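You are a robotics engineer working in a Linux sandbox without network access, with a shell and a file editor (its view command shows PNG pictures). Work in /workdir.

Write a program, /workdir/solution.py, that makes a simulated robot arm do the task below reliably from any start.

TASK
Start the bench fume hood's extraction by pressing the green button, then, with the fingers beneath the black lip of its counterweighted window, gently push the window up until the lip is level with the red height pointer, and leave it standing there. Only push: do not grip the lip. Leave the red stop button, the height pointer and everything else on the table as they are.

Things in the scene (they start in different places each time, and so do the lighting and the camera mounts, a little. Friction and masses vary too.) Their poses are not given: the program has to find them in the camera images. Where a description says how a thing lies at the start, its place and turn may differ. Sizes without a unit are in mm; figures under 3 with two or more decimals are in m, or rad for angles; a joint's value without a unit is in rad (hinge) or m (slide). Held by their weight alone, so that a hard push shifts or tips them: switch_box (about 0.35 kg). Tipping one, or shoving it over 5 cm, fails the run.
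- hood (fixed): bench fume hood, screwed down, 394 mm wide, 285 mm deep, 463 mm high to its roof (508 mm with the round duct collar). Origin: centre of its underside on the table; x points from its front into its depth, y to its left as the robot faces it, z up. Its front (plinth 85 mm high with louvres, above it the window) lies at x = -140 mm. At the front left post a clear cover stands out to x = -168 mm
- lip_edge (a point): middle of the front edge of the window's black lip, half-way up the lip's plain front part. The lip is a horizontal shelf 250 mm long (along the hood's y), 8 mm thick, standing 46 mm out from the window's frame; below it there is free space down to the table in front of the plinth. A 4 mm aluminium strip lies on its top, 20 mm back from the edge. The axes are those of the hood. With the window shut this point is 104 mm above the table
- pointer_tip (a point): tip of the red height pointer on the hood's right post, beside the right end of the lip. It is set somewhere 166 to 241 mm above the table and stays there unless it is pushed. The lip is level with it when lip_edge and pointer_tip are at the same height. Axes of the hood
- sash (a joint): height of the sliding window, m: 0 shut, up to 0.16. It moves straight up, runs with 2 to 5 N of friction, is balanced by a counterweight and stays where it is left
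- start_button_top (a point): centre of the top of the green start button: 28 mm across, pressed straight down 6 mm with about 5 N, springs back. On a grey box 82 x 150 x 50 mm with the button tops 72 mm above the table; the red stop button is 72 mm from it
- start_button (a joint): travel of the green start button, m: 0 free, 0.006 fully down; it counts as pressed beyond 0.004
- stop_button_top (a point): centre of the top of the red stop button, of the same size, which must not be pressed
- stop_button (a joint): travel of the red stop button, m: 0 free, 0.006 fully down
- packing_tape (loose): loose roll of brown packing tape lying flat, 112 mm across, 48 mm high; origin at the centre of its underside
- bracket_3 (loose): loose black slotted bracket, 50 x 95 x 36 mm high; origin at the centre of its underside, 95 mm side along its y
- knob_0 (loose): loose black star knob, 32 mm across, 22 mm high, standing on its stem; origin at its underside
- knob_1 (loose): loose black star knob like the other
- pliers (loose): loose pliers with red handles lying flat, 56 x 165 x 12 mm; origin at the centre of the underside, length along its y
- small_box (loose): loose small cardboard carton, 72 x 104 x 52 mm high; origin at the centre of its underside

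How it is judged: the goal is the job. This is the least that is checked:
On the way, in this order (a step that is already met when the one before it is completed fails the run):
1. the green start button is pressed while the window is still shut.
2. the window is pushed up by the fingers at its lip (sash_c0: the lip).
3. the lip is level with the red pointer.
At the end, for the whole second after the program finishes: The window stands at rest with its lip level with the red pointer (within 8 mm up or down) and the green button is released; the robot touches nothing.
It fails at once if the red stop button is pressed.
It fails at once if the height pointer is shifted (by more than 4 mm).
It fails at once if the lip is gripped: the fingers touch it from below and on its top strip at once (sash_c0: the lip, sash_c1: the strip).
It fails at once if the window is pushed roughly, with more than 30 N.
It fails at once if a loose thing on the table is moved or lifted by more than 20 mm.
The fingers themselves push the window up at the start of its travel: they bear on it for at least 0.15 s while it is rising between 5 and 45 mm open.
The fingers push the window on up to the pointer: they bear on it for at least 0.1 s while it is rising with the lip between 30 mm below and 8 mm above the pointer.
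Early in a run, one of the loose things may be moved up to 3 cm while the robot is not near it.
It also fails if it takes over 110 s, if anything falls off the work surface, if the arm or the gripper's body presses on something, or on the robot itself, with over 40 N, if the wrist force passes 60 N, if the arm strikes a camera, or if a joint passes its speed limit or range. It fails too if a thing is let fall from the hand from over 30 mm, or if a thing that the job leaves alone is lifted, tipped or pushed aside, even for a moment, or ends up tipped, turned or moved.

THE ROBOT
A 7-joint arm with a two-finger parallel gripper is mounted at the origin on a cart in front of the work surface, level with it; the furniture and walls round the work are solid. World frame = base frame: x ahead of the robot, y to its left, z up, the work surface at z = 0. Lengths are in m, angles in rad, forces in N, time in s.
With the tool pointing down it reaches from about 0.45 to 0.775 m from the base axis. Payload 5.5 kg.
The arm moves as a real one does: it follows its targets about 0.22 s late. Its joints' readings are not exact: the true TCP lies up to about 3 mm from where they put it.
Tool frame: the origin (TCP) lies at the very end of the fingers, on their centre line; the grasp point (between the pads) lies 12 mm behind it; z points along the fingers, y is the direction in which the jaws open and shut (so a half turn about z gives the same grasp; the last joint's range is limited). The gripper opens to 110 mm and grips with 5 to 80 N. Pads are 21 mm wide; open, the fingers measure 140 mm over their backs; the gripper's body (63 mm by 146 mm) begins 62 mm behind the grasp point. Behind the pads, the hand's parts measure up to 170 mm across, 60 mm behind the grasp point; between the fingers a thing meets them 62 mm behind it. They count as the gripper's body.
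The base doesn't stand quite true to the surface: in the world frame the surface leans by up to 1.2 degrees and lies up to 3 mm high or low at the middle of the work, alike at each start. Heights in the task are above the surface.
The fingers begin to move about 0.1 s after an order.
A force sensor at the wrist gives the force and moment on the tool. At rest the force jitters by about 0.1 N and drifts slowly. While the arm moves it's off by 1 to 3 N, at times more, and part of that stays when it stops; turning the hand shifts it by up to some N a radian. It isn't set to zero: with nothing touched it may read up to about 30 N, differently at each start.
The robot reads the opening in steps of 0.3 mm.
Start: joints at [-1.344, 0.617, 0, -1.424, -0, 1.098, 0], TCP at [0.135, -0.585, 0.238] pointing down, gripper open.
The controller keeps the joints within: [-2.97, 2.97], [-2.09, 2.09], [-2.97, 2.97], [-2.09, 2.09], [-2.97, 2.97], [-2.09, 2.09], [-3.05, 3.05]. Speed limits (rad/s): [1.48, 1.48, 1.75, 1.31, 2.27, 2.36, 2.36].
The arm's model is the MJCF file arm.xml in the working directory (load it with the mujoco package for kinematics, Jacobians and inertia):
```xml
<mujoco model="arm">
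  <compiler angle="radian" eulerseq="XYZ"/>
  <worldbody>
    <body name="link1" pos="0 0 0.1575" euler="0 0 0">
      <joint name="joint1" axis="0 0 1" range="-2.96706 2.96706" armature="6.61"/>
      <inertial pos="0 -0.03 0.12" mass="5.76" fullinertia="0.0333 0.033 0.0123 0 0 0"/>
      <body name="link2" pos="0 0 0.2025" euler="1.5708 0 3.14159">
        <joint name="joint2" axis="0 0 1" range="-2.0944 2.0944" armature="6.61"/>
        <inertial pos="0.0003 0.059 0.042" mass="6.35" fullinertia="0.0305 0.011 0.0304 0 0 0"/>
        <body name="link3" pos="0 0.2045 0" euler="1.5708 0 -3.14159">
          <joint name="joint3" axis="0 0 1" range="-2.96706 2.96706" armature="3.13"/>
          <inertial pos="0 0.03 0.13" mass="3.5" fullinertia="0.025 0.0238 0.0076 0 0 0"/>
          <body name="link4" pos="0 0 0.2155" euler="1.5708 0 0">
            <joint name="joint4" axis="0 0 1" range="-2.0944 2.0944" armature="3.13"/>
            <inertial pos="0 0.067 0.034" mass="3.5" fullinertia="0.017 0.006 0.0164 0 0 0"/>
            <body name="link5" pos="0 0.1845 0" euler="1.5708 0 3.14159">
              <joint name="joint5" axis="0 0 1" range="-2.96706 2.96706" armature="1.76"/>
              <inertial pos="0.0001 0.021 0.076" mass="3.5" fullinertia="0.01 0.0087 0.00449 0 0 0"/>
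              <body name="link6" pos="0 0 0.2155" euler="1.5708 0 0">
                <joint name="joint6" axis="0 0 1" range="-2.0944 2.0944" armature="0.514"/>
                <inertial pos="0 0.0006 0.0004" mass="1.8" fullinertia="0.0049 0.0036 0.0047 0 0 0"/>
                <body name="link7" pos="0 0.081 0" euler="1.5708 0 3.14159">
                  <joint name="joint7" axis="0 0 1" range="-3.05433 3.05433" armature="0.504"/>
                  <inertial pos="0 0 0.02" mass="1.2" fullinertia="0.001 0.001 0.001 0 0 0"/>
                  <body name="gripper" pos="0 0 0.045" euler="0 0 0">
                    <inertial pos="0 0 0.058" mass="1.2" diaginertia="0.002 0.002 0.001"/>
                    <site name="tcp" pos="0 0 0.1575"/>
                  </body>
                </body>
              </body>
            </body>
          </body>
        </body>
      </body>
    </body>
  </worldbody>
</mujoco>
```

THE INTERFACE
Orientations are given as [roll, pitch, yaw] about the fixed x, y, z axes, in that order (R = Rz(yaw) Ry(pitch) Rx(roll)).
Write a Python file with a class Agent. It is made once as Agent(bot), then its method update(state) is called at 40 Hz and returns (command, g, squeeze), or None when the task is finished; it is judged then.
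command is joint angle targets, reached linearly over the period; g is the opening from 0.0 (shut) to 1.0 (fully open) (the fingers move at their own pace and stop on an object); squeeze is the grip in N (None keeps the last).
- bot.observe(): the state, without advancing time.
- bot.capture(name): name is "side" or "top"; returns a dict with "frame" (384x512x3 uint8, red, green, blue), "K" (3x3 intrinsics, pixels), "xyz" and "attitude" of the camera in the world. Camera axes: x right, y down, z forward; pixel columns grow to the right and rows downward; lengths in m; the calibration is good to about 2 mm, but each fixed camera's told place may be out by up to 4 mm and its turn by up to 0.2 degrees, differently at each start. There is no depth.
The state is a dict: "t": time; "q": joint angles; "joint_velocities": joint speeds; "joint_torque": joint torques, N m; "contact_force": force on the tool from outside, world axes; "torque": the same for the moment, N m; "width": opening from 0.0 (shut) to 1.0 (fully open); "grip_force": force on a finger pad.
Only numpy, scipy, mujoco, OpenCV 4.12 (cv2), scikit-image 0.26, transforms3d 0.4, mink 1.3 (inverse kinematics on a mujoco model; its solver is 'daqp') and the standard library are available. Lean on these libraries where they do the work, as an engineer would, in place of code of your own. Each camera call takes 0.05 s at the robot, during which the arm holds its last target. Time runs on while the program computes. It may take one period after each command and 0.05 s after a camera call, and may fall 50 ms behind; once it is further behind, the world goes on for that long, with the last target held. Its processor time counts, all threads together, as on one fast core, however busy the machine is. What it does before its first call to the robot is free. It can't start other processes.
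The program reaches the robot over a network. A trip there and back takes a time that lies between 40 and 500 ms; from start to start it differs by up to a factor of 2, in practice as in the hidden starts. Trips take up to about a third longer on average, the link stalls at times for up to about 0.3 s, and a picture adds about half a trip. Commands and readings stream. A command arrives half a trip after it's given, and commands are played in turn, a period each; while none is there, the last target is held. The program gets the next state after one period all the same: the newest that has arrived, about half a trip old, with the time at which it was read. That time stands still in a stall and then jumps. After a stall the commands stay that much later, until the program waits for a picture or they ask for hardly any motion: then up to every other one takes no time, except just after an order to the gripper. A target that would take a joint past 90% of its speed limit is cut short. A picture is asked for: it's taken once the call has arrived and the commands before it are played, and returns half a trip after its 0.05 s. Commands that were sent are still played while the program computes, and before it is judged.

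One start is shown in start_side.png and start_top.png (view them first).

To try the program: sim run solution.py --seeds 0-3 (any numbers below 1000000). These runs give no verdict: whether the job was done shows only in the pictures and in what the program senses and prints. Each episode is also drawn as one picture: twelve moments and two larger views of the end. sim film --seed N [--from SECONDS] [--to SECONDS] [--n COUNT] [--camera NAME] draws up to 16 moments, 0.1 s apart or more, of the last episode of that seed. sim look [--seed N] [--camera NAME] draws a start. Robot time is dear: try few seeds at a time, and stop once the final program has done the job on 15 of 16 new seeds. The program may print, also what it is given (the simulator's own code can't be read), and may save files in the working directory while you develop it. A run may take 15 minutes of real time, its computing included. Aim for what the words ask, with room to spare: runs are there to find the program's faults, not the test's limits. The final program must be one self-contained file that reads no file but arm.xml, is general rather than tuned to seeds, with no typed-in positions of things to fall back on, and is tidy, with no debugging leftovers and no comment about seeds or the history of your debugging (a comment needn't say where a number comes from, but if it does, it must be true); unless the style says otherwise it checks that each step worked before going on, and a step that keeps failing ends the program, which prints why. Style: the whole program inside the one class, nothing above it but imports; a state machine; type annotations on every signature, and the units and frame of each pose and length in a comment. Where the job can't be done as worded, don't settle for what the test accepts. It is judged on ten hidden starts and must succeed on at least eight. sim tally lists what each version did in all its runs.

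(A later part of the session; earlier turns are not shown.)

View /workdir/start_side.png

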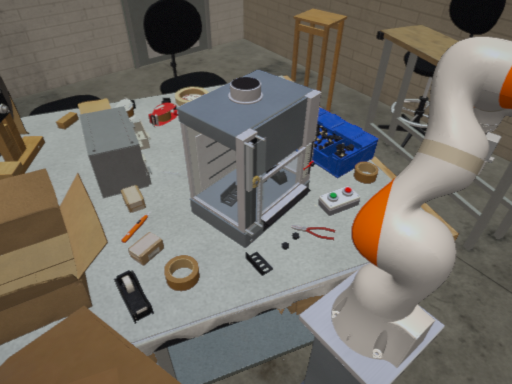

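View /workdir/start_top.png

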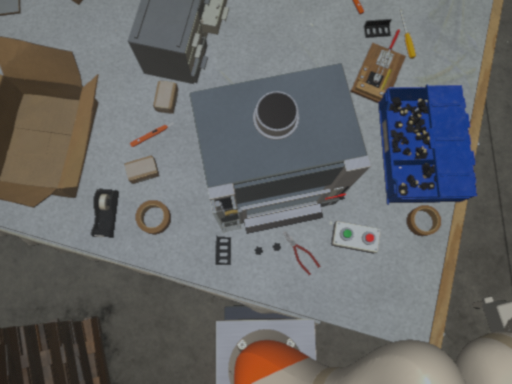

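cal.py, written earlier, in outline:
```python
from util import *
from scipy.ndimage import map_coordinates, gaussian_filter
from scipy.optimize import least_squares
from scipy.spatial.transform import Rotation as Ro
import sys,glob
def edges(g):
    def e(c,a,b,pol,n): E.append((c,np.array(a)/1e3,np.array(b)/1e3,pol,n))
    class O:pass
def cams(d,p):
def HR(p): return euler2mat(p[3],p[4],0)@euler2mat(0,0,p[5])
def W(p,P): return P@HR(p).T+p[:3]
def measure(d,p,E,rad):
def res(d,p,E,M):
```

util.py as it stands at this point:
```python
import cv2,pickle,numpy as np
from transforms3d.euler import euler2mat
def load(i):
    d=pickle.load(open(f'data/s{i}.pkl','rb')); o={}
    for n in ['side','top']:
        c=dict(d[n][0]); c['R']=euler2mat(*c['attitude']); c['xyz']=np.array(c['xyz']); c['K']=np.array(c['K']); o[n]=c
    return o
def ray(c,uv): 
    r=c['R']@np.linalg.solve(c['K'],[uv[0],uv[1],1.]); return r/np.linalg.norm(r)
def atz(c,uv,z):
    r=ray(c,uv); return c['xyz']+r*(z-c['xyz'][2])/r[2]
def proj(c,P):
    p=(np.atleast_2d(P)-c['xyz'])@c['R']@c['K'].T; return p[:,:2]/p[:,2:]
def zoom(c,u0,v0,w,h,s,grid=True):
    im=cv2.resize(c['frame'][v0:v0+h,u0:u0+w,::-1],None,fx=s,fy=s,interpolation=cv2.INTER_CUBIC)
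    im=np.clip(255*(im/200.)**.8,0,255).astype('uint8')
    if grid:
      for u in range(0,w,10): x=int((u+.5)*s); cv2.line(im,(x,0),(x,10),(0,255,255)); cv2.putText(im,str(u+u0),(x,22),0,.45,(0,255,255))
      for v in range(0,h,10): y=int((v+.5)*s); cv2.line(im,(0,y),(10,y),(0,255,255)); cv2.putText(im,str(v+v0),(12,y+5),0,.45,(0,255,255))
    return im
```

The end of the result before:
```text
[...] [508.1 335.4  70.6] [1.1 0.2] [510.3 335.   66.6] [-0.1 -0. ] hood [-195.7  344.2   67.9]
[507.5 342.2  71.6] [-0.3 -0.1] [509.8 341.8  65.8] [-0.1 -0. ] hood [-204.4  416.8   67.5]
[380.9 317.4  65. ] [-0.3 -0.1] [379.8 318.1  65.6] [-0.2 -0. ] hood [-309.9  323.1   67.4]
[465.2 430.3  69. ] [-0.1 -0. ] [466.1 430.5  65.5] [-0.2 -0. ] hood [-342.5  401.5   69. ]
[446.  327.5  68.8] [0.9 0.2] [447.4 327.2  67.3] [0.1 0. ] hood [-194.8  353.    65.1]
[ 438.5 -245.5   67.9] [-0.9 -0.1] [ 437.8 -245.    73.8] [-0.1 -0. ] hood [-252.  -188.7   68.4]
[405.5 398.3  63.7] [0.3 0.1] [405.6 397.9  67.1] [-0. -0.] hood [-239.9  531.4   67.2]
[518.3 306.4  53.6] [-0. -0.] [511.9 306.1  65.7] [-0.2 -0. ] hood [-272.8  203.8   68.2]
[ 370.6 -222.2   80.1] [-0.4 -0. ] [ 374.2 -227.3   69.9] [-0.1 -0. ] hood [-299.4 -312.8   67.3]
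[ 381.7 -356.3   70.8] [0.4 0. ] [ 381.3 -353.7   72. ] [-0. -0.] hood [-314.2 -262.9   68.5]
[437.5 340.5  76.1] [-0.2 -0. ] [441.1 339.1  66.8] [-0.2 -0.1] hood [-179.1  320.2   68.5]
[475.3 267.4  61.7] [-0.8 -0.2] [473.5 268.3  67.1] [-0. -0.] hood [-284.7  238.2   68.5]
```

```bash
cd /workdir; cat > ptr.py <<'E'
from cal import *
G,Ps=pickle.load(open('cal.pkl','rb'))
np.set_printoptions(suppress=True,linewidth=200,precision=1)
def rays(c,p):
    V,U=np.mgrid[:384,:512];r=np.c_[U.ravel(),V.ravel(),np.ones(U.size)]@np.linalg.inv(c['K']).T@c['R'].T@HR(p);return (c['xyz']-p[:3])@HR(p),r
out=[];acc={'side':[],'top':[]}
for i,p in enumerate(Ps):
    d=load(i);C=cams(d,p);L={}
    for n,c in C.items():
        o,r=rays(c,p);f=c['frame'].reshape(-1,3).astype(float);s=f[:,0]-f[:,1:].mean(1)
        P=o+r*((-.145-o[0])/r[:,0])[:,None]
        m=(P[:,1]<-.132)&(P[:,1]>-.16)&(P[:,2]>.13)&(P[:,2]<.28);w=np.clip(s[m]-np.median(s[m])-8,0,None)
        L[n]=(o,(P[m]*w[:,None]).sum(0)/w.sum())
    (o1,a),(o2,b)=L['side'],L['top'];k1=(a[2]-o1[2])/(a[0]-o1[0]);k2=(b[2]-o2[2])/(b[0]-o2[0]);dx=(b[2]-a[2])/(k1-k2)
    x,z=-.145+dx,a[2]+k1*dx;out.append([x,z,a[2],b[2]])
    for n,c in C.items():
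        if n=='side':Y,Z=np.meshgrid(np.arange(-.11,-.21,-.0002),z+np.arange(.025,-.025,-.0002));Q=np.c_[np.full(Y.size,x),Y.ravel(),Z.ravel()]
        else:Y,X=np.meshgrid(np.arange(-.11,-.21,-.0002),x+np.arange(.025,-.025,-.0002));Q=np.c_[X.ravel(),Y.ravel(),np.full(Y.size,z)]
        uv=proj(c,W(p,Q)).reshape(*Y.shape,2).astype('f4');acc[n].append(cv2.remap(c['frame'],uv,None,cv2.INTER_CUBIC))
out=np.array(out)*1e3;print(out.T,out.mean(0),out.std(0),np.sort(out[:,2]))
im=np.vstack([np.mean(acc[n],0) for n in acc])[...,::-1].astype('uint8').copy();im[125,::4]=255;im[375,::4]=255;cv2.imwrite('/tmp/a.png',cv2.resize(im,None,fx=2,fy=2))
E
python ptr.py
```

View /tmp/a.png

```text
[[-143.5 -143.7 -143.4 -143.2 -143.4 -143.4 -143.1 -143.3 -143.4 -143.2 -143.4 -143.4 -143.6 -143.4 -143.9 -143.4 -143.3 -143.3 -143.5 -143.7 -144.  -143.1 -143.5 -143.6 -142.7 -143.6 -143.3 -143.4]
 [ 227.3  189.5  211.   172.8  211.7  170.4  239.8  188.9  231.3  219.8  204.3  176.8  193.2  171.9  215.   209.3  213.   182.1  239.3  190.1  196.8  213.3  201.1  215.3  207.7  166.7  227.4  236.1]
 [ 228.5  191.   212.5  174.9  213.1  172.   241.6  190.5  233.2  221.8  205.6  178.2  194.5  173.4  216.3  210.9  214.7  183.9  240.7  191.1  198.   214.9  202.7  216.5  210.2  168.1  229.3  237.5]
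 [ 232.9  194.5  217.1  182.3  218.5  176.7  247.7  196.7  237.8  227.3  209.5  183.5  199.1  177.9  219.3  216.8  220.1  189.5  246.1  194.7  202.5  220.7  208.7  220.4  218.3  172.2  235.6  241.7]] [-143.4  204.4  205.9  211. ] [ 0.2 21.3 21.4 21.5] [168.1 172.  173.4 174.9 178.2 183.9 190.5 191.  191.1 194.5 198.  202.7 205.6 210.2 210.9 212.5 213.1 214.7 214.9 216.3 216.5 221.8 228.5 229.3 233.2 237.5 240.7 241.6]
```

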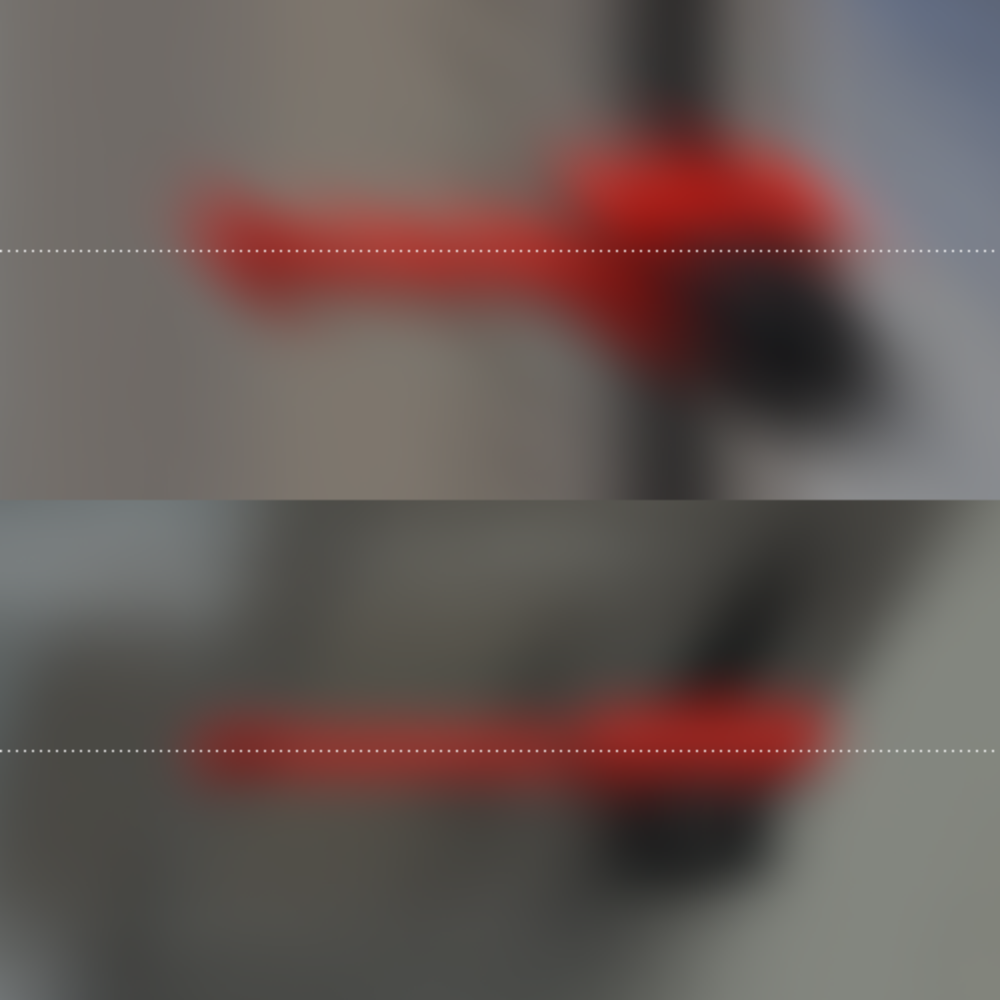

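```bash
cd /workdir; cat > show.py <<'E'
import numpy as np, pickle, mujoco
from scipy.optimize import least_squares
class Agent:
    def __init__(s,bot):
        s.bot=bot; s.m=mujoco.MjModel.from_xml_path('arm.xml'); s.d=mujoco.MjData(s.m); s.g=s.run()
    def fk(s,q):
        s.d.qpos[:]=q; mujoco.mj_kinematics(s.m,s.d); return s.d.site_xpos[0].copy(), s.d.site_xmat[0].reshape(3,3).copy()
    def run(s):
        q=s.bot.observe()['q']; out=[]
        for tgt,g,T in (([-1.344,0,0,-1.0,0,.6,0],0,2),([0.,-.3,0,-1.3,0,.6,0],0,2.5),([0.,-.3,0,-1.3,0,.6,1.57],0,2),([1.2,-.3,0,-1.6,-1.57,1.4,0],0,2.5),([1.2,-.3,0,-1.6,-1.57,1.4,1.57],0,2)):
            tgt=np.array(tgt);n=int(T*40)
            for i in range(n): yield q+(tgt-q)*(.5-.5*np.cos(np.pi*(i+1)/n)),g,20
            q=tgt
            for i in range(20): yield q,g,20
            out.append(({n:s.bot.capture(n) for n in ('top','side')},s.fk(q),s.bot.observe())); print(s.fk(q)[0], s.bot.observe()['width'])
        pickle.dump(out,open('show.pkl','wb'))
    def update(s,st): return next(s.g,None)
E
sim run show.py --seeds 0; python -c "
from util import *
o=pickle.load(open('show.pkl','rb'));ims=[]
for k,n in ((1,'top'),(2,'top'),(3,'top'),(4,'top'),(3,'side'),(4,'side')):
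    c=o[k][0][n];c['R']=euler2mat(*c['attitude']);p,R=o[k][1];v=p-c['xyz'];v/=np.linalg.norm(v);z=R[:,2];a=np.cross(z,v);a/=np.linalg.norm(a);print(k,n,(a@R).round(2),v@z)
    S,T=np.meshgrid(np.arange(-.38,.02,.0005),np.arange(-.11,.11,.0005));uv=proj(c,p+S.reshape(-1,1)*z+T.reshape(-1,1)*a).reshape(*S.shape,2).astype('f4')
    im=cv2.remap(c['frame'],uv,None,cv2.INTER_CUBIC)[...,::-1].copy();im[20::40,::40]=(0,255,255);im[21::40,::40]=(0,255,255);im[220,::5]=(0,0,255);im[::5,760]=(0,0,255);ims.append(im)
cv2.imwrite('/tmp/a.png',np.vstack([np.hstack(ims[i:i+2]) for i in (0,2,4)]))
"
```

View /tmp/a.png

```text
seed 0: ran (17.99 s)
  peaks (forces smoothed over 0.04 s; joint_speed as a share of its limit): {'wrist_N': 2.07, 'joint_speed': 0.56}
  printed:
    [ 0.13940449 -0.6040926   0.98784052] 0.0051221719457013575
    [4.95850424e-01 1.78387086e-06 9.69082011e-01] 0.0051221719457013575
    [4.95850424e-01 1.78387086e-06 9.69082011e-01] 0.0051221719457013575
    [0.37191934 0.18564502 0.88091448] 0.0051221719457013575
    [0.37191934 0.18564502 0.88091448] 0.0051221719457013575
seed 0 drawn, picture: /workdir/pics/film_29_0.png
1 run
1 top [0.13 0.99 0.  ] 0.4436836245488205
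2 top [ 0.99 -0.13 -0.  ] 0.4436836245488204
3 top [-1.    0.02 -0.  ] 0.07434265348900361
4 top [0.02 1.   0.  ] 0.07434265348900364
3 side [-0.18  0.98 -0.  ] 0.8776988228591385
4 side [ 0.98  0.18 -0.  ] 0.8776988228591388
```

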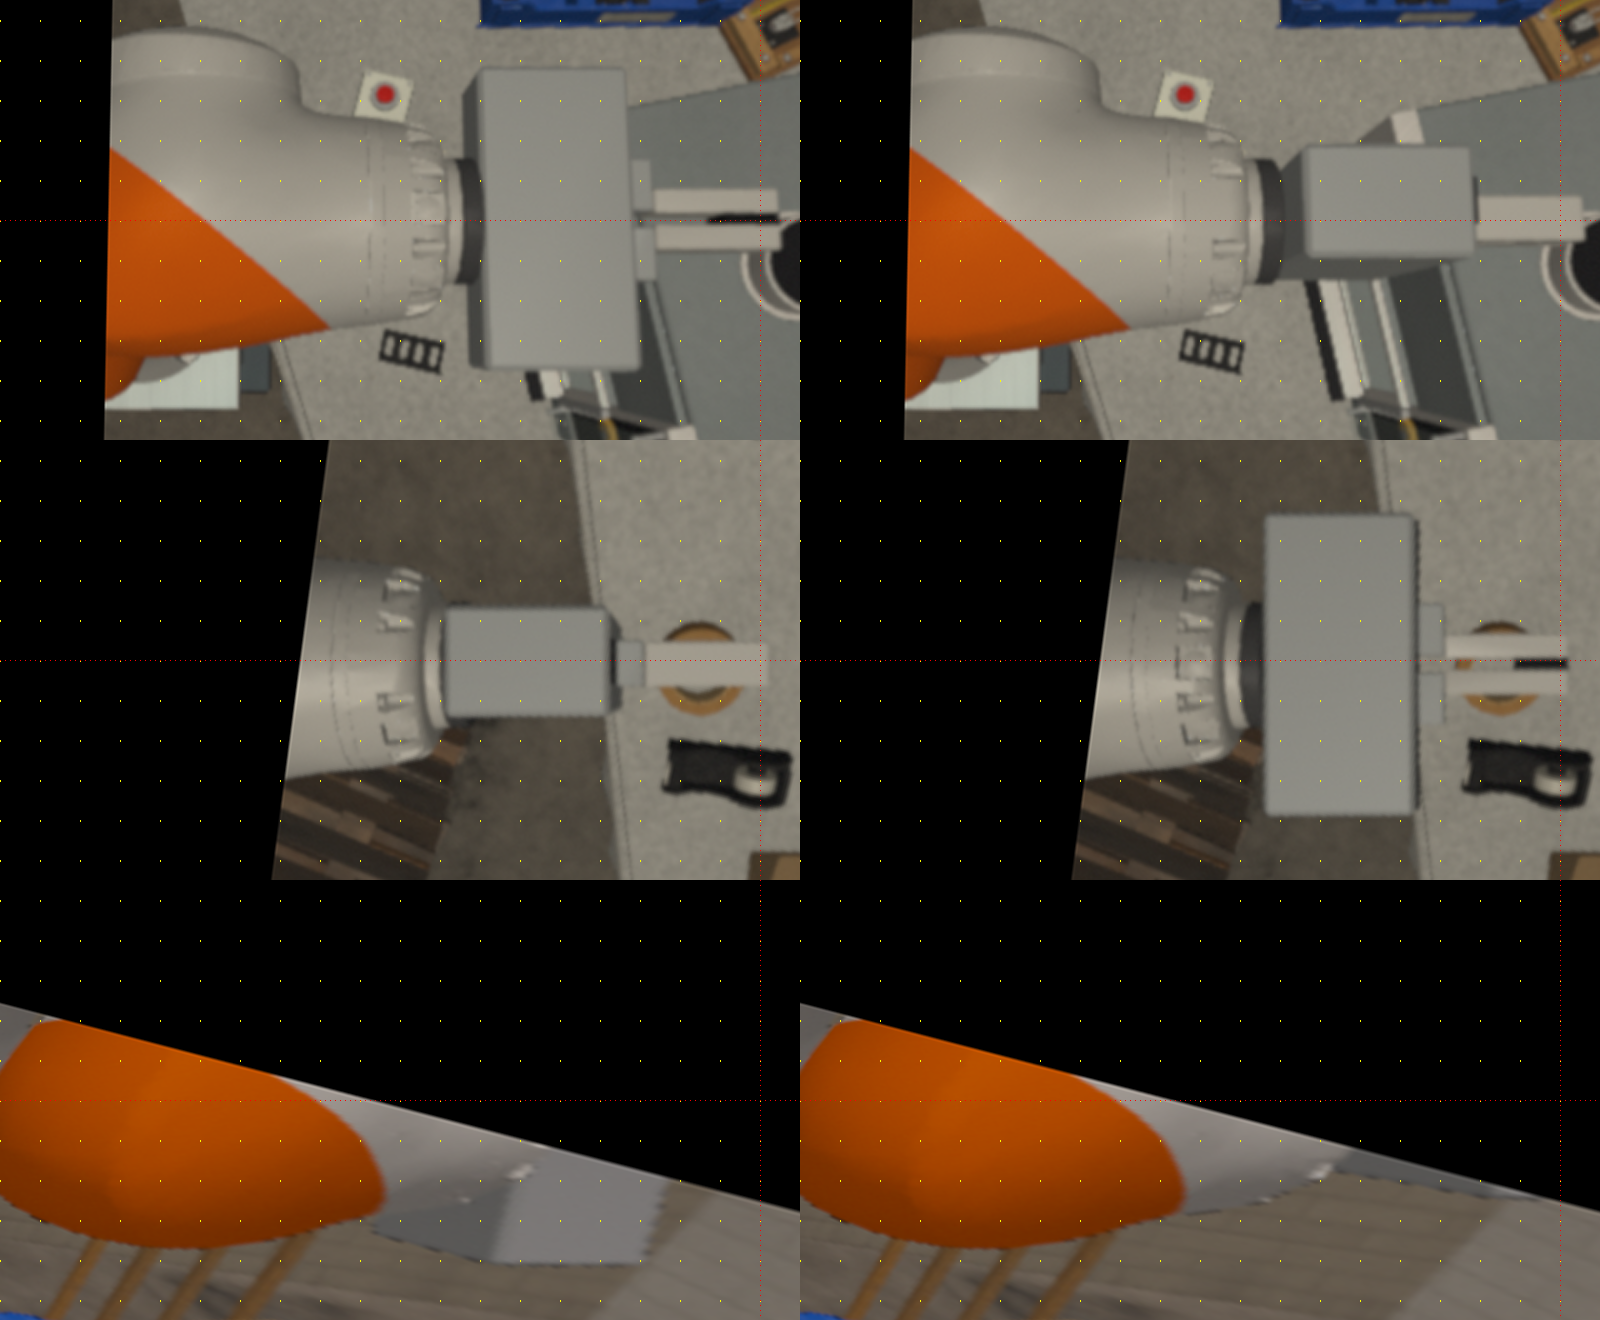

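```bash
cd /workdir; cat > plan.py <<'E'
from cal import *
import itertools
G,Ps=pickle.load(open('cal.pkl','rb'))
np.set_printoptions(suppress=True,linewidth=200,precision=1)
box=np.array(list(itertools.product((-.0315,.0315),(-.073,.073),(-.074,-.148))))
fing=np.array(list(itertools.product((-.0105,.0105),(-.015,.015),(0,))))
A,B,C,Y=[x.ravel() for x in np.meshgrid(np.radians(np.arange(20,61,2.5)),np.radians(np.arange(-65,66,2.5)),np.radians(np.arange(0,180,7.5)),np.arange(-.09,.091,.015))]
d=np.c_[np.cos(A)*np.cos(B),np.sin(B),-np.sin(A)*np.cos(B)];n1=np.c_[np.sin(A),0*A,np.cos(A)];n2=np.cross(d,n1)
x=np.cos(C)[:,None]*n1+np.sin(C)[:,None]*n2;R=np.stack([x,np.cross(d,x),d],2)
F=np.einsum('nij,kj->nki',R,fing);k=(F*n1[:,None]).sum(2).argmax(1);ridge=F[np.arange(len(A)),k]
D=.014;tcp=np.c_[0*A-.19,Y,0*A+.1]+d*(D/d[:,:1])-ridge
Bx=np.einsum('nij,kj->nki',R,box)+tcp[:,None]
front=Bx[...,0].max(1);low=Bx[...,2].min(1)-.01;w=tcp-.2835*d
front=np.maximum(front,w[:,0]+.095);low=np.minimum(low,w[:,2]-.105);s=D/d[:,0]
for lowmin,fr in ((.085,-.19),(.065,-.19),(.065,-.182)):
  out=[]
  for p in Ps+[np.r_[.62,0,0,0,0,0],np.r_[.62,0,0,0,0,.2],np.r_[.62,.1,0,0,0,-.2],np.r_[.62,.1,0,0,0,.2],np.r_[.8,0,0,0,0,0]]:
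    ww=W(p,w);dz=np.clip(.36,ww[:,2]-.01,ww[:,2]+.145)-.36;r=np.sqrt(ww[:,0]**2+ww[:,1]**2+dz**2)
    ok=(r>.432)&(front<fr)&(low>lowmin)&(s<.045)
    if not ok.any():out.append([p[0]*1e3]+[np.nan]*7);continue
    i=np.where(ok,A+.2*abs(B)+abs(Y),9).argmin();out.append([p[0]*1e3,*np.degrees([A[i],B[i],C[i]]),Y[i]*1e3,front[i]*1e3,low[i]*1e3,r[i]*1e3])
  out=np.array(out);print(out[out[:,0].argsort()][[0,1,2,3,4,5,6,7,10,15,20,25,30,31,32]])
E
python plan.py
```

```text
[[ 620.     nan    nan    nan    nan    nan    nan    nan]
 [ 620.    37.5  -20.    15.    90.  -196.    86.8  433.8]
 [ 620.     nan    nan    nan    nan    nan    nan    nan]
 [ 620.     nan    nan    nan    nan    nan    nan    nan]
 [ 631.8    nan    nan    nan    nan    nan    nan    nan]
 [ 645.8    nan    nan    nan    nan    nan    nan    nan]
 [ 646.5    nan    nan    nan    nan    nan    nan    nan]
 [ 648.5    nan    nan    nan    nan    nan    nan    nan]
 [ 675.4    nan    nan    nan    nan    nan    nan    nan]
 [ 691.3    nan    nan    nan    nan    nan    nan    nan]
 [ 703.4   50.   -12.5    0.    90.  -194.1   87.1  434.2]
 [ 733.8   37.5  -22.5   15.    90.  -193.4   85.   437.9]
 [ 749.5   35.    -2.5    0.    90.  -221.4   86.   435.3]
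 [ 768.9   37.5  -22.5   15.    75.  -193.4   85.   435.9]
 [ 800.    37.5  -22.5   15.    75.  -193.4   85.   436.6]]
[[ 620.     nan    nan    nan    nan    nan    nan    nan]
 [ 620.    20.   -22.5    7.5   90.  -210.8   68.   432.4]
 [ 620.     nan    nan    nan    nan    nan    nan    nan]
 [ 620.     nan    nan    nan    nan    nan    nan    nan]
 [ 631.8    nan    nan    nan    nan    nan    nan    nan]
 [ 645.8    nan    nan    nan    nan    nan    nan    nan]
 [ 646.5    nan    nan    nan    nan    nan    nan    nan]
 [ 648.5    nan    nan    nan    nan    nan    nan    nan]
 [ 675.4    nan    nan    nan    nan    nan    nan    nan]
 [ 691.3   55.    22.5   15.   -90.  -197.4   66.4  437.1]
 [ 703.4   22.5  -35.    15.    60.  -191.7   65.1  432.3]
 [ 733.8   20.   -27.5    7.5   90.  -204.2   65.4  434.1]
 [ 749.5   20.   -27.5    7.5   15.  -204.2   65.4  436.8]
 [ 768.9   20.   -27.5    7.5   90.  -204.2   65.4  435.2]
 [ 800.    22.5  -35.    15.    30.  -191.7   65.1  435.6]]
[[ 620.     nan    nan    nan    nan    nan    nan    nan]
 [ 620.    20.   -22.5    7.5   90.  -210.8   68.   432.4]
 [ 620.    25.    40.   165.   -90.  -183.    66.1  436.2]
 [ 620.     nan    nan    nan    nan    nan    nan    nan]
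 [ 631.8    nan    nan    nan    nan    nan    nan    nan]
 [ 645.8    nan    nan    nan    nan    nan    nan    nan]
 [ 646.5    nan    nan    nan    nan    nan    nan    nan]
 [ 648.5    nan    nan    nan    nan    nan    nan    nan]
 [ 675.4    nan    nan    nan    nan    nan    nan    nan]
 [ 691.3   52.5   25.     7.5  -75.  -186.3   65.2  432.5]
 [ 703.4   22.5  -37.5   15.    45.  -188.3   65.1  432.8]
 [ 733.8   20.   -27.5    7.5   90.  -204.2   65.4  434.1]
 [ 749.5   20.   -27.5    7.5   15.  -204.2   65.4  436.8]
 [ 768.9   20.   -27.5    7.5   90.  -204.2   65.4  435.2]
 [ 800.    22.5  -37.5   15.     0.  -188.3   65.1  434.1]]
```

```bash
cd /workdir; cat > plan.py <<'E'
from cal import *
import itertools
G,Ps=pickle.load(open('cal.pkl','rb'))
np.set_printoptions(suppress=True,linewidth=200,precision=1)
box=np.array(list(itertools.product((-.0315,.0315),(-.073,.073),(-.074,-.148))))
fing=np.array(list(itertools.product((-.0105,.0105),(-.015,.015),(0,))))
A,B,C,Y=[x.ravel() for x in np.meshgrid(np.radians(np.arange(10,66,2.5)),np.radians(np.arange(-65,66,2.5)),np.radians(np.arange(0,180,5)),[-.105,-.05,0,.05,.105])]
d=np.c_[np.cos(A)*np.cos(B),np.sin(B),-np.sin(A)*np.cos(B)];n1=np.c_[np.sin(A),0*A,np.cos(A)];n2=np.cross(d,n1)
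x=np.cos(C)[:,None]*n1+np.sin(C)[:,None]*n2;R=np.stack([x,np.cross(d,x),d],2)
F=np.einsum('nij,kj->nki',R,fing);k=(F*n1[:,None]).sum(2).argmax(1);ridge=F[np.arange(len(A)),k]
D=.012;tcp=np.c_[0*A-.19,Y,0*A+.1]+d*(D/d[:,:1])-ridge
Bx=np.einsum('nij,kj->nki',R,box)+tcp[:,None]
front=Bx[...,0].max(1);low=Bx[...,2].min(1)-.004;w=tcp-.2835*d
front=np.maximum(front,w[:,0]+.095);low=np.minimum(low,w[:,2]-.1);s=D/d[:,0]
PP=Ps+[np.r_[.62,0,0,0,0,0],np.r_[.62,0,0,0,0,.2],np.r_[.62,.1,0,0,0,-.2],np.r_[.62,.1,0,0,0,.2],np.r_[.8,0,0,0,0,0]]
for lift in (0,.14):
  out=[]
  for p in PP:
    ww=W(p,w);dz=np.clip(.36,ww[:,2]-.01,ww[:,2]+lift)-.36;r=np.sqrt(ww[:,0]**2+ww[:,1]**2+dz**2);o=[p[0]*1e3]
    for sg in (1,-1):
      ok=(r>.423)&(s<.045)&(Y*sg>=0)&(front<-.182)
      i=np.where(ok,low,-9).argmax();o+=[*np.degrees([A[i],B[i],C[i]]),Y[i]*1e3,low[i]*1e3 if ok[i] else np.nan]
    out.append(o)
  out=np.array(out);print(out[out[:,0].argsort()][:22])
E
python plan.py
```

```text
[[ 620.    62.5  -37.5  160.   105.    56.    65.    27.5   10.  -105.    72.6]
 [ 620.    65.    -2.5    5.   105.   119.3   65.   -17.5  175.     0.    90.4]
 [ 620.    65.    32.5   15.     0.    64.    65.    12.5    5.  -105.    98.3]
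 [ 620.    65.   -35.   165.   105.    59.9   65.    35.    15.  -105.    59.9]
 [ 631.8   65.   -20.   175.   105.    86.3   62.5  -40.   160.     0.    52.2]
 [ 645.8   65.   -30.   165.   105.    68.    65.    22.5   10.  -105.    80.8]
 [ 646.5   65.   -32.5  165.   105.    64.    62.5   22.5    5.  -105.    82.2]
 [ 648.5   65.   -15.   175.   105.    94.4   65.   -35.   165.     0.    59.9]
 [ 665.3   65.     0.     0.   105.   119.6   65.   -10.   175.     0.   102.2]
 [ 671.9   65.    -7.5    5.   105.   113.9   65.   -22.5  170.     0.    80.8]
 [ 675.4   65.   -15.   175.   105.    94.4   65.    17.5    5.  -105.    90.4]
 [ 675.9   65.    -5.   175.   105.   109.5   65.   -22.5  170.     0.    80.8]
 [ 676.2   65.    10.     0.     0.   104.7   65.     0.     0.  -105.   119.6]
 [ 684.3   65.   -15.     0.   105.   103.7   65.    17.5    5.  -105.    90.4]
 [ 685.6   65.    -5.     5.   105.   116.7   65.   -20.   175.     0.    86.3]
 [ 691.3   65.   -17.5  175.   105.    90.4   65.     0.     0.  -105.   119.6]
 [ 693.6   65.   -15.   175.   105.    94.4   65.     7.5  175.  -105.   113.9]
 [ 695.2   65.    -2.5    5.   105.   119.3   65.   -15.   175.     0.    94.4]
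 [ 696.2   65.     0.     0.   105.   119.6   65.   -12.5  175.     0.    98.3]
 [ 696.6   65.   -12.5  175.   105.    98.3   65.     2.5    5.  -105.   113. ]
 [ 703.4   65.     0.     0.   105.   119.6   65.    -7.5  175.     0.   105.9]
 [ 707.1   65.     0.     0.   105.   119.6   65.   -12.5  175.     0.    98.3]]
[[ 620.    62.5  -42.5  160.   105.    48.3   65.    30.    15.  -105.    68. ]
 [ 620.    65.    -2.5    5.   105.   119.3   65.   -20.   175.     0.    86.3]
 [ 620.    65.    35.    15.     0.    59.9   65.    12.5    5.  -105.    98.3]
 [ 620.    60.   -40.   155.   105.    52.2   60.    40.    25.  -105.    52.2]
 [ 631.8   65.   -20.   175.   105.    86.3   62.5  -45.   160.     0.    44.4]
 [ 645.8   65.   -32.5  165.   105.    64.    65.    25.    10.  -105.    76.7]
 [ 646.5   65.   -35.   165.   105.    59.9   65.    22.5   10.  -105.    80.8]
 [ 648.5   65.   -15.   175.   105.    94.4   62.5  -40.   160.     0.    52.2]
 [ 665.3   65.     0.     0.   105.   119.6   65.   -10.   175.     0.   102.2]
 [ 671.9   65.    -7.5    5.   105.   113.9   65.   -22.5  170.     0.    80.8]
 [ 675.4   65.   -15.   175.   105.    94.4   65.    17.5    5.  -105.    90.4]
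 [ 675.9   65.    -5.   175.   105.   109.5   65.   -25.   170.     0.    76.7]
 [ 676.2   65.    10.     0.     0.   104.7   65.     0.     0.  -105.   119.6]
 [ 684.3   65.   -10.   175.   105.   102.2   65.    20.     5.  -105.    86.3]
 [ 685.6   65.     0.   175.   105.   116.4   65.   -20.   175.     0.    86.3]
 [ 691.3   65.   -17.5  175.   105.    90.4   65.     0.     0.  -105.   119.6]
 [ 693.6   65.   -17.5  175.   105.    90.4   65.     2.5    5.  -105.   113. ]
 [ 695.2   65.    -2.5    5.   105.   119.3   65.   -17.5  175.     0.    90.4]
 [ 696.2   65.     0.     0.   105.   119.6   65.   -12.5  175.     0.    98.3]
 [ 696.6   65.   -12.5  175.   105.    98.3   65.     5.     5.  -105.   109.5]
 [ 703.4   65.     0.     0.   105.   119.6   65.   -15.     0.     0.   103.7]
 [ 707.1   65.     0.     0.   105.   119.6   65.   -12.5  175.     0.    98.3]]
```

```bash
cd /workdir; python - <<'E'
s=open('plan.py').read()
s=s[:s.index('for lift')]+'''
for lift,lm in ((0,.06),(.14,.06),(.14,.045)):
  out=[]
  for p in PP:
    ww=W(p,w);dz=np.clip(.36,ww[:,2]-.01,ww[:,2]+lift)-.36;r=np.sqrt(ww[:,0]**2+ww[:,1]**2+dz**2);o=[p[0]*1e3]
    for sg in (1,-1):
      ok=(r>.423)&(s<.045)&(Y*sg>=0)&(front<-.182)&(low>lm)
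      i=np.where(ok,A-low,9).argmin();o+=[*np.degrees([A[i],B[i],C[i]]),Y[i]*1e3,low[i]*1e3 if ok[i] else np.nan]
    out.append(o)
  out=np.array(out);print(out[out[:,0].argsort()][:22])
'''
open('plan2.py','w').write(s)
E
python plan2.py
```

```text
[[ 620.    10.   -65.     0.  -105.     nan   20.    40.   170.  -105.    60.6]
 [ 620.    17.5  -10.     0.   105.    70.9   17.5  -30.     0.     0.    62.3]
 [ 620.    65.    32.5   15.     0.    64.    17.5   20.     0.  -105.    64. ]
 [ 620.    10.   -65.     0.  -105.     nan   10.   -65.     0.  -105.     nan]
 [ 631.8   20.   -35.    10.   105.    65.4   10.   -65.     0.  -105.     nan]
 [ 645.8   60.   -32.5  165.   105.    63.1   20.    40.   175.  -105.    61.9]
 [ 646.5   65.   -32.5  165.   105.    64.    20.    40.   175.  -105.    61.9]
 [ 648.5   20.   -32.5   15.   105.    66.4   10.   -65.     0.  -105.     nan]
 [ 665.3   17.5  -10.     0.   105.    70.9   17.5  -27.5    5.     0.    62.6]
 [ 671.9   17.5  -25.     0.   105.    65.    22.5  -42.5   10.     0.    66.3]
 [ 675.4   20.   -37.5    5.   105.    64.4   20.    37.5  175.  -105.    64.4]
 [ 675.9   17.5  -27.5    5.   105.    62.6   22.5  -42.5   10.     0.    66.3]
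 [ 676.2   17.5   32.5    0.     0.    60.5   17.5    7.5    0.  -105.    70.1]
 [ 684.3   20.   -32.5   15.   105.    66.4   20.    40.   175.  -105.    61.9]
 [ 685.6   17.5  -25.     0.   105.    65.    20.   -40.    10.     0.    60.6]
 [ 691.3   22.5  -42.5   10.   105.    66.3   17.5   22.5    0.  -105.    62.6]
 [ 693.6   20.   -40.     5.   105.    61.9   17.5   30.     0.  -105.    62.3]
 [ 695.2   17.5  -25.     0.   105.    65.    20.   -40.     5.     0.    61.9]
 [ 696.2   17.5  -20.     0.   105.    67.1   20.   -37.5    5.     0.    64.4]
 [ 696.6   20.   -37.5    5.   105.    64.4   17.5   32.5    0.  -105.    60.5]
 [ 703.4   17.5  -12.5    0.   105.    68.2   20.   -35.     5.     0.    65.7]
 [ 707.1   17.5  -25.     0.   105.    65.    20.   -40.     5.     0.    61.9]]
[[ 620.    10.   -65.     0.  -105.     nan   60.    32.5   15.  -105.    63.1]
 [ 620.    17.5  -12.5    0.   105.    68.2   20.   -40.     5.     0.    61.9]
 [ 620.    10.   -65.     0.  -105.     nan   20.    35.   175.  -105.    65.7]
 [ 620.    10.   -65.     0.  -105.     nan   10.   -65.     0.  -105.     nan]
 [ 631.8   50.   -32.5  170.   105.    60.4   10.   -65.     0.  -105.     nan]
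 [ 645.8   65.   -32.5  165.   105.    64.    55.    32.5   15.  -105.    61. ]
 [ 646.5   10.   -65.     0.  -105.     nan   52.5   32.5   10.  -105.    61.6]
 [ 648.5   22.5  -42.5   10.   105.    66.3   10.   -65.     0.  -105.     nan]
 [ 665.3   17.5  -12.5    0.   105.    68.2   20.   -37.5    5.     0.    64.4]
 [ 671.9   20.   -35.     5.   105.    65.7   57.5  -32.5  165.     0.    62.2]
 [ 675.4   50.   -32.5  170.   105.    60.4   50.    32.5   10.  -105.    60.4]
 [ 675.9   20.   -35.    10.   105.    65.4   57.5  -32.5  165.     0.    62.2]
 [ 676.2   20.    40.   175.     0.    61.9   17.5   17.5    0.  -105.    65.4]
 [ 684.3   22.5  -42.5   10.   105.    66.3   52.5   32.5   10.  -105.    61.6]
 [ 685.6   20.   -35.     5.   105.    65.7   55.   -32.5  165.     0.    61. ]
 [ 691.3   55.   -32.5  165.   105.    61.    20.    37.5  175.  -105.    64.4]
 [ 693.6   52.5  -32.5  170.   105.    61.6   20.    40.   175.  -105.    61.9]
 [ 695.2   20.   -32.5   10.   105.    67.6   52.5  -32.5  170.     0.    61.6]
 [ 696.2   17.5  -30.     0.   105.    62.3   50.   -30.   170.     0.    64. ]
 [ 696.6   50.   -30.   170.   105.    64.    20.    40.   175.  -105.    61.9]
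 [ 703.4   17.5  -27.5    5.   105.    62.6   22.5  -42.5   10.     0.    66.3]
 [ 707.1   20.   -32.5   10.   105.    67.6   50.   -32.5  170.     0.    60.4]]
[[ 620.    62.5  -42.5  160.   105.    48.3   47.5   40.    20.  -105.    45.3]
 [ 620.    12.5  -17.5    0.   105.    46.6   15.   -32.5  175.     0.    45.4]
 [ 620.    55.    42.5   30.     0.    46.9   15.    35.     0.  -105.    49. ]
 [ 620.    55.   -42.5  160.   105.    45.8   55.    42.5   20.  -105.    45.8]
 [ 631.8   17.5  -45.     0.   105.    49.7   10.   -65.     0.  -105.     nan]
 [ 645.8   52.5  -42.5  145.   105.    46.2   42.5   42.5   60.  -105.    45. ]
 [ 646.5   55.   -42.5  150.   105.    46.9   40.    37.5   15.  -105.    46.1]
 [ 648.5   17.5  -42.5    0.   105.    52.1   57.5  -42.5  160.     0.    46.9]
 [ 665.3   12.5  -20.     0.   105.    45.9   15.   -37.5    5.     0.    45.8]
 [ 671.9   15.   -35.     0.   105.    49.    45.   -42.5  125.     0.    46.9]
 [ 675.4   20.   -45.    25.   105.    51.5   40.    37.5   15.  -105.    46.1]
 [ 675.9   15.   -30.   175.   105.    47.1   47.5  -40.   160.     0.    45.3]
 [ 676.2   17.5   40.   170.     0.    51.7   12.5   22.5    0.  -105.    45. ]
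 [ 684.3   17.5  -42.5    0.   105.    52.1   42.5   42.5   60.  -105.    45. ]
 [ 685.6   15.   -35.     0.   105.    49.    45.   -42.5  125.     0.    46.9]
 [ 691.3   45.   -42.5  125.   105.    46.9   15.    32.5    0.  -105.    46.4]
 [ 693.6   42.5  -42.5  120.   105.    45.    15.    32.5    0.  -105.    46.4]
 [ 695.2   15.   -27.5    0.   105.    49.9   42.5  -37.5  165.     0.    47.5]
 [ 696.2   15.   -30.     0.   105.    52.1   17.5  -45.    15.     0.    45.6]
 [ 696.6   40.   -37.5  165.   105.    46.1   17.5   40.   175.  -105.    53. ]
 [ 703.4   15.   -22.5    0.   105.    52.9   17.5  -45.     0.     0.    49.7]
 [ 707.1   15.   -27.5    0.   105.    49.9   42.5  -40.   120.     0.    47.8]]
```

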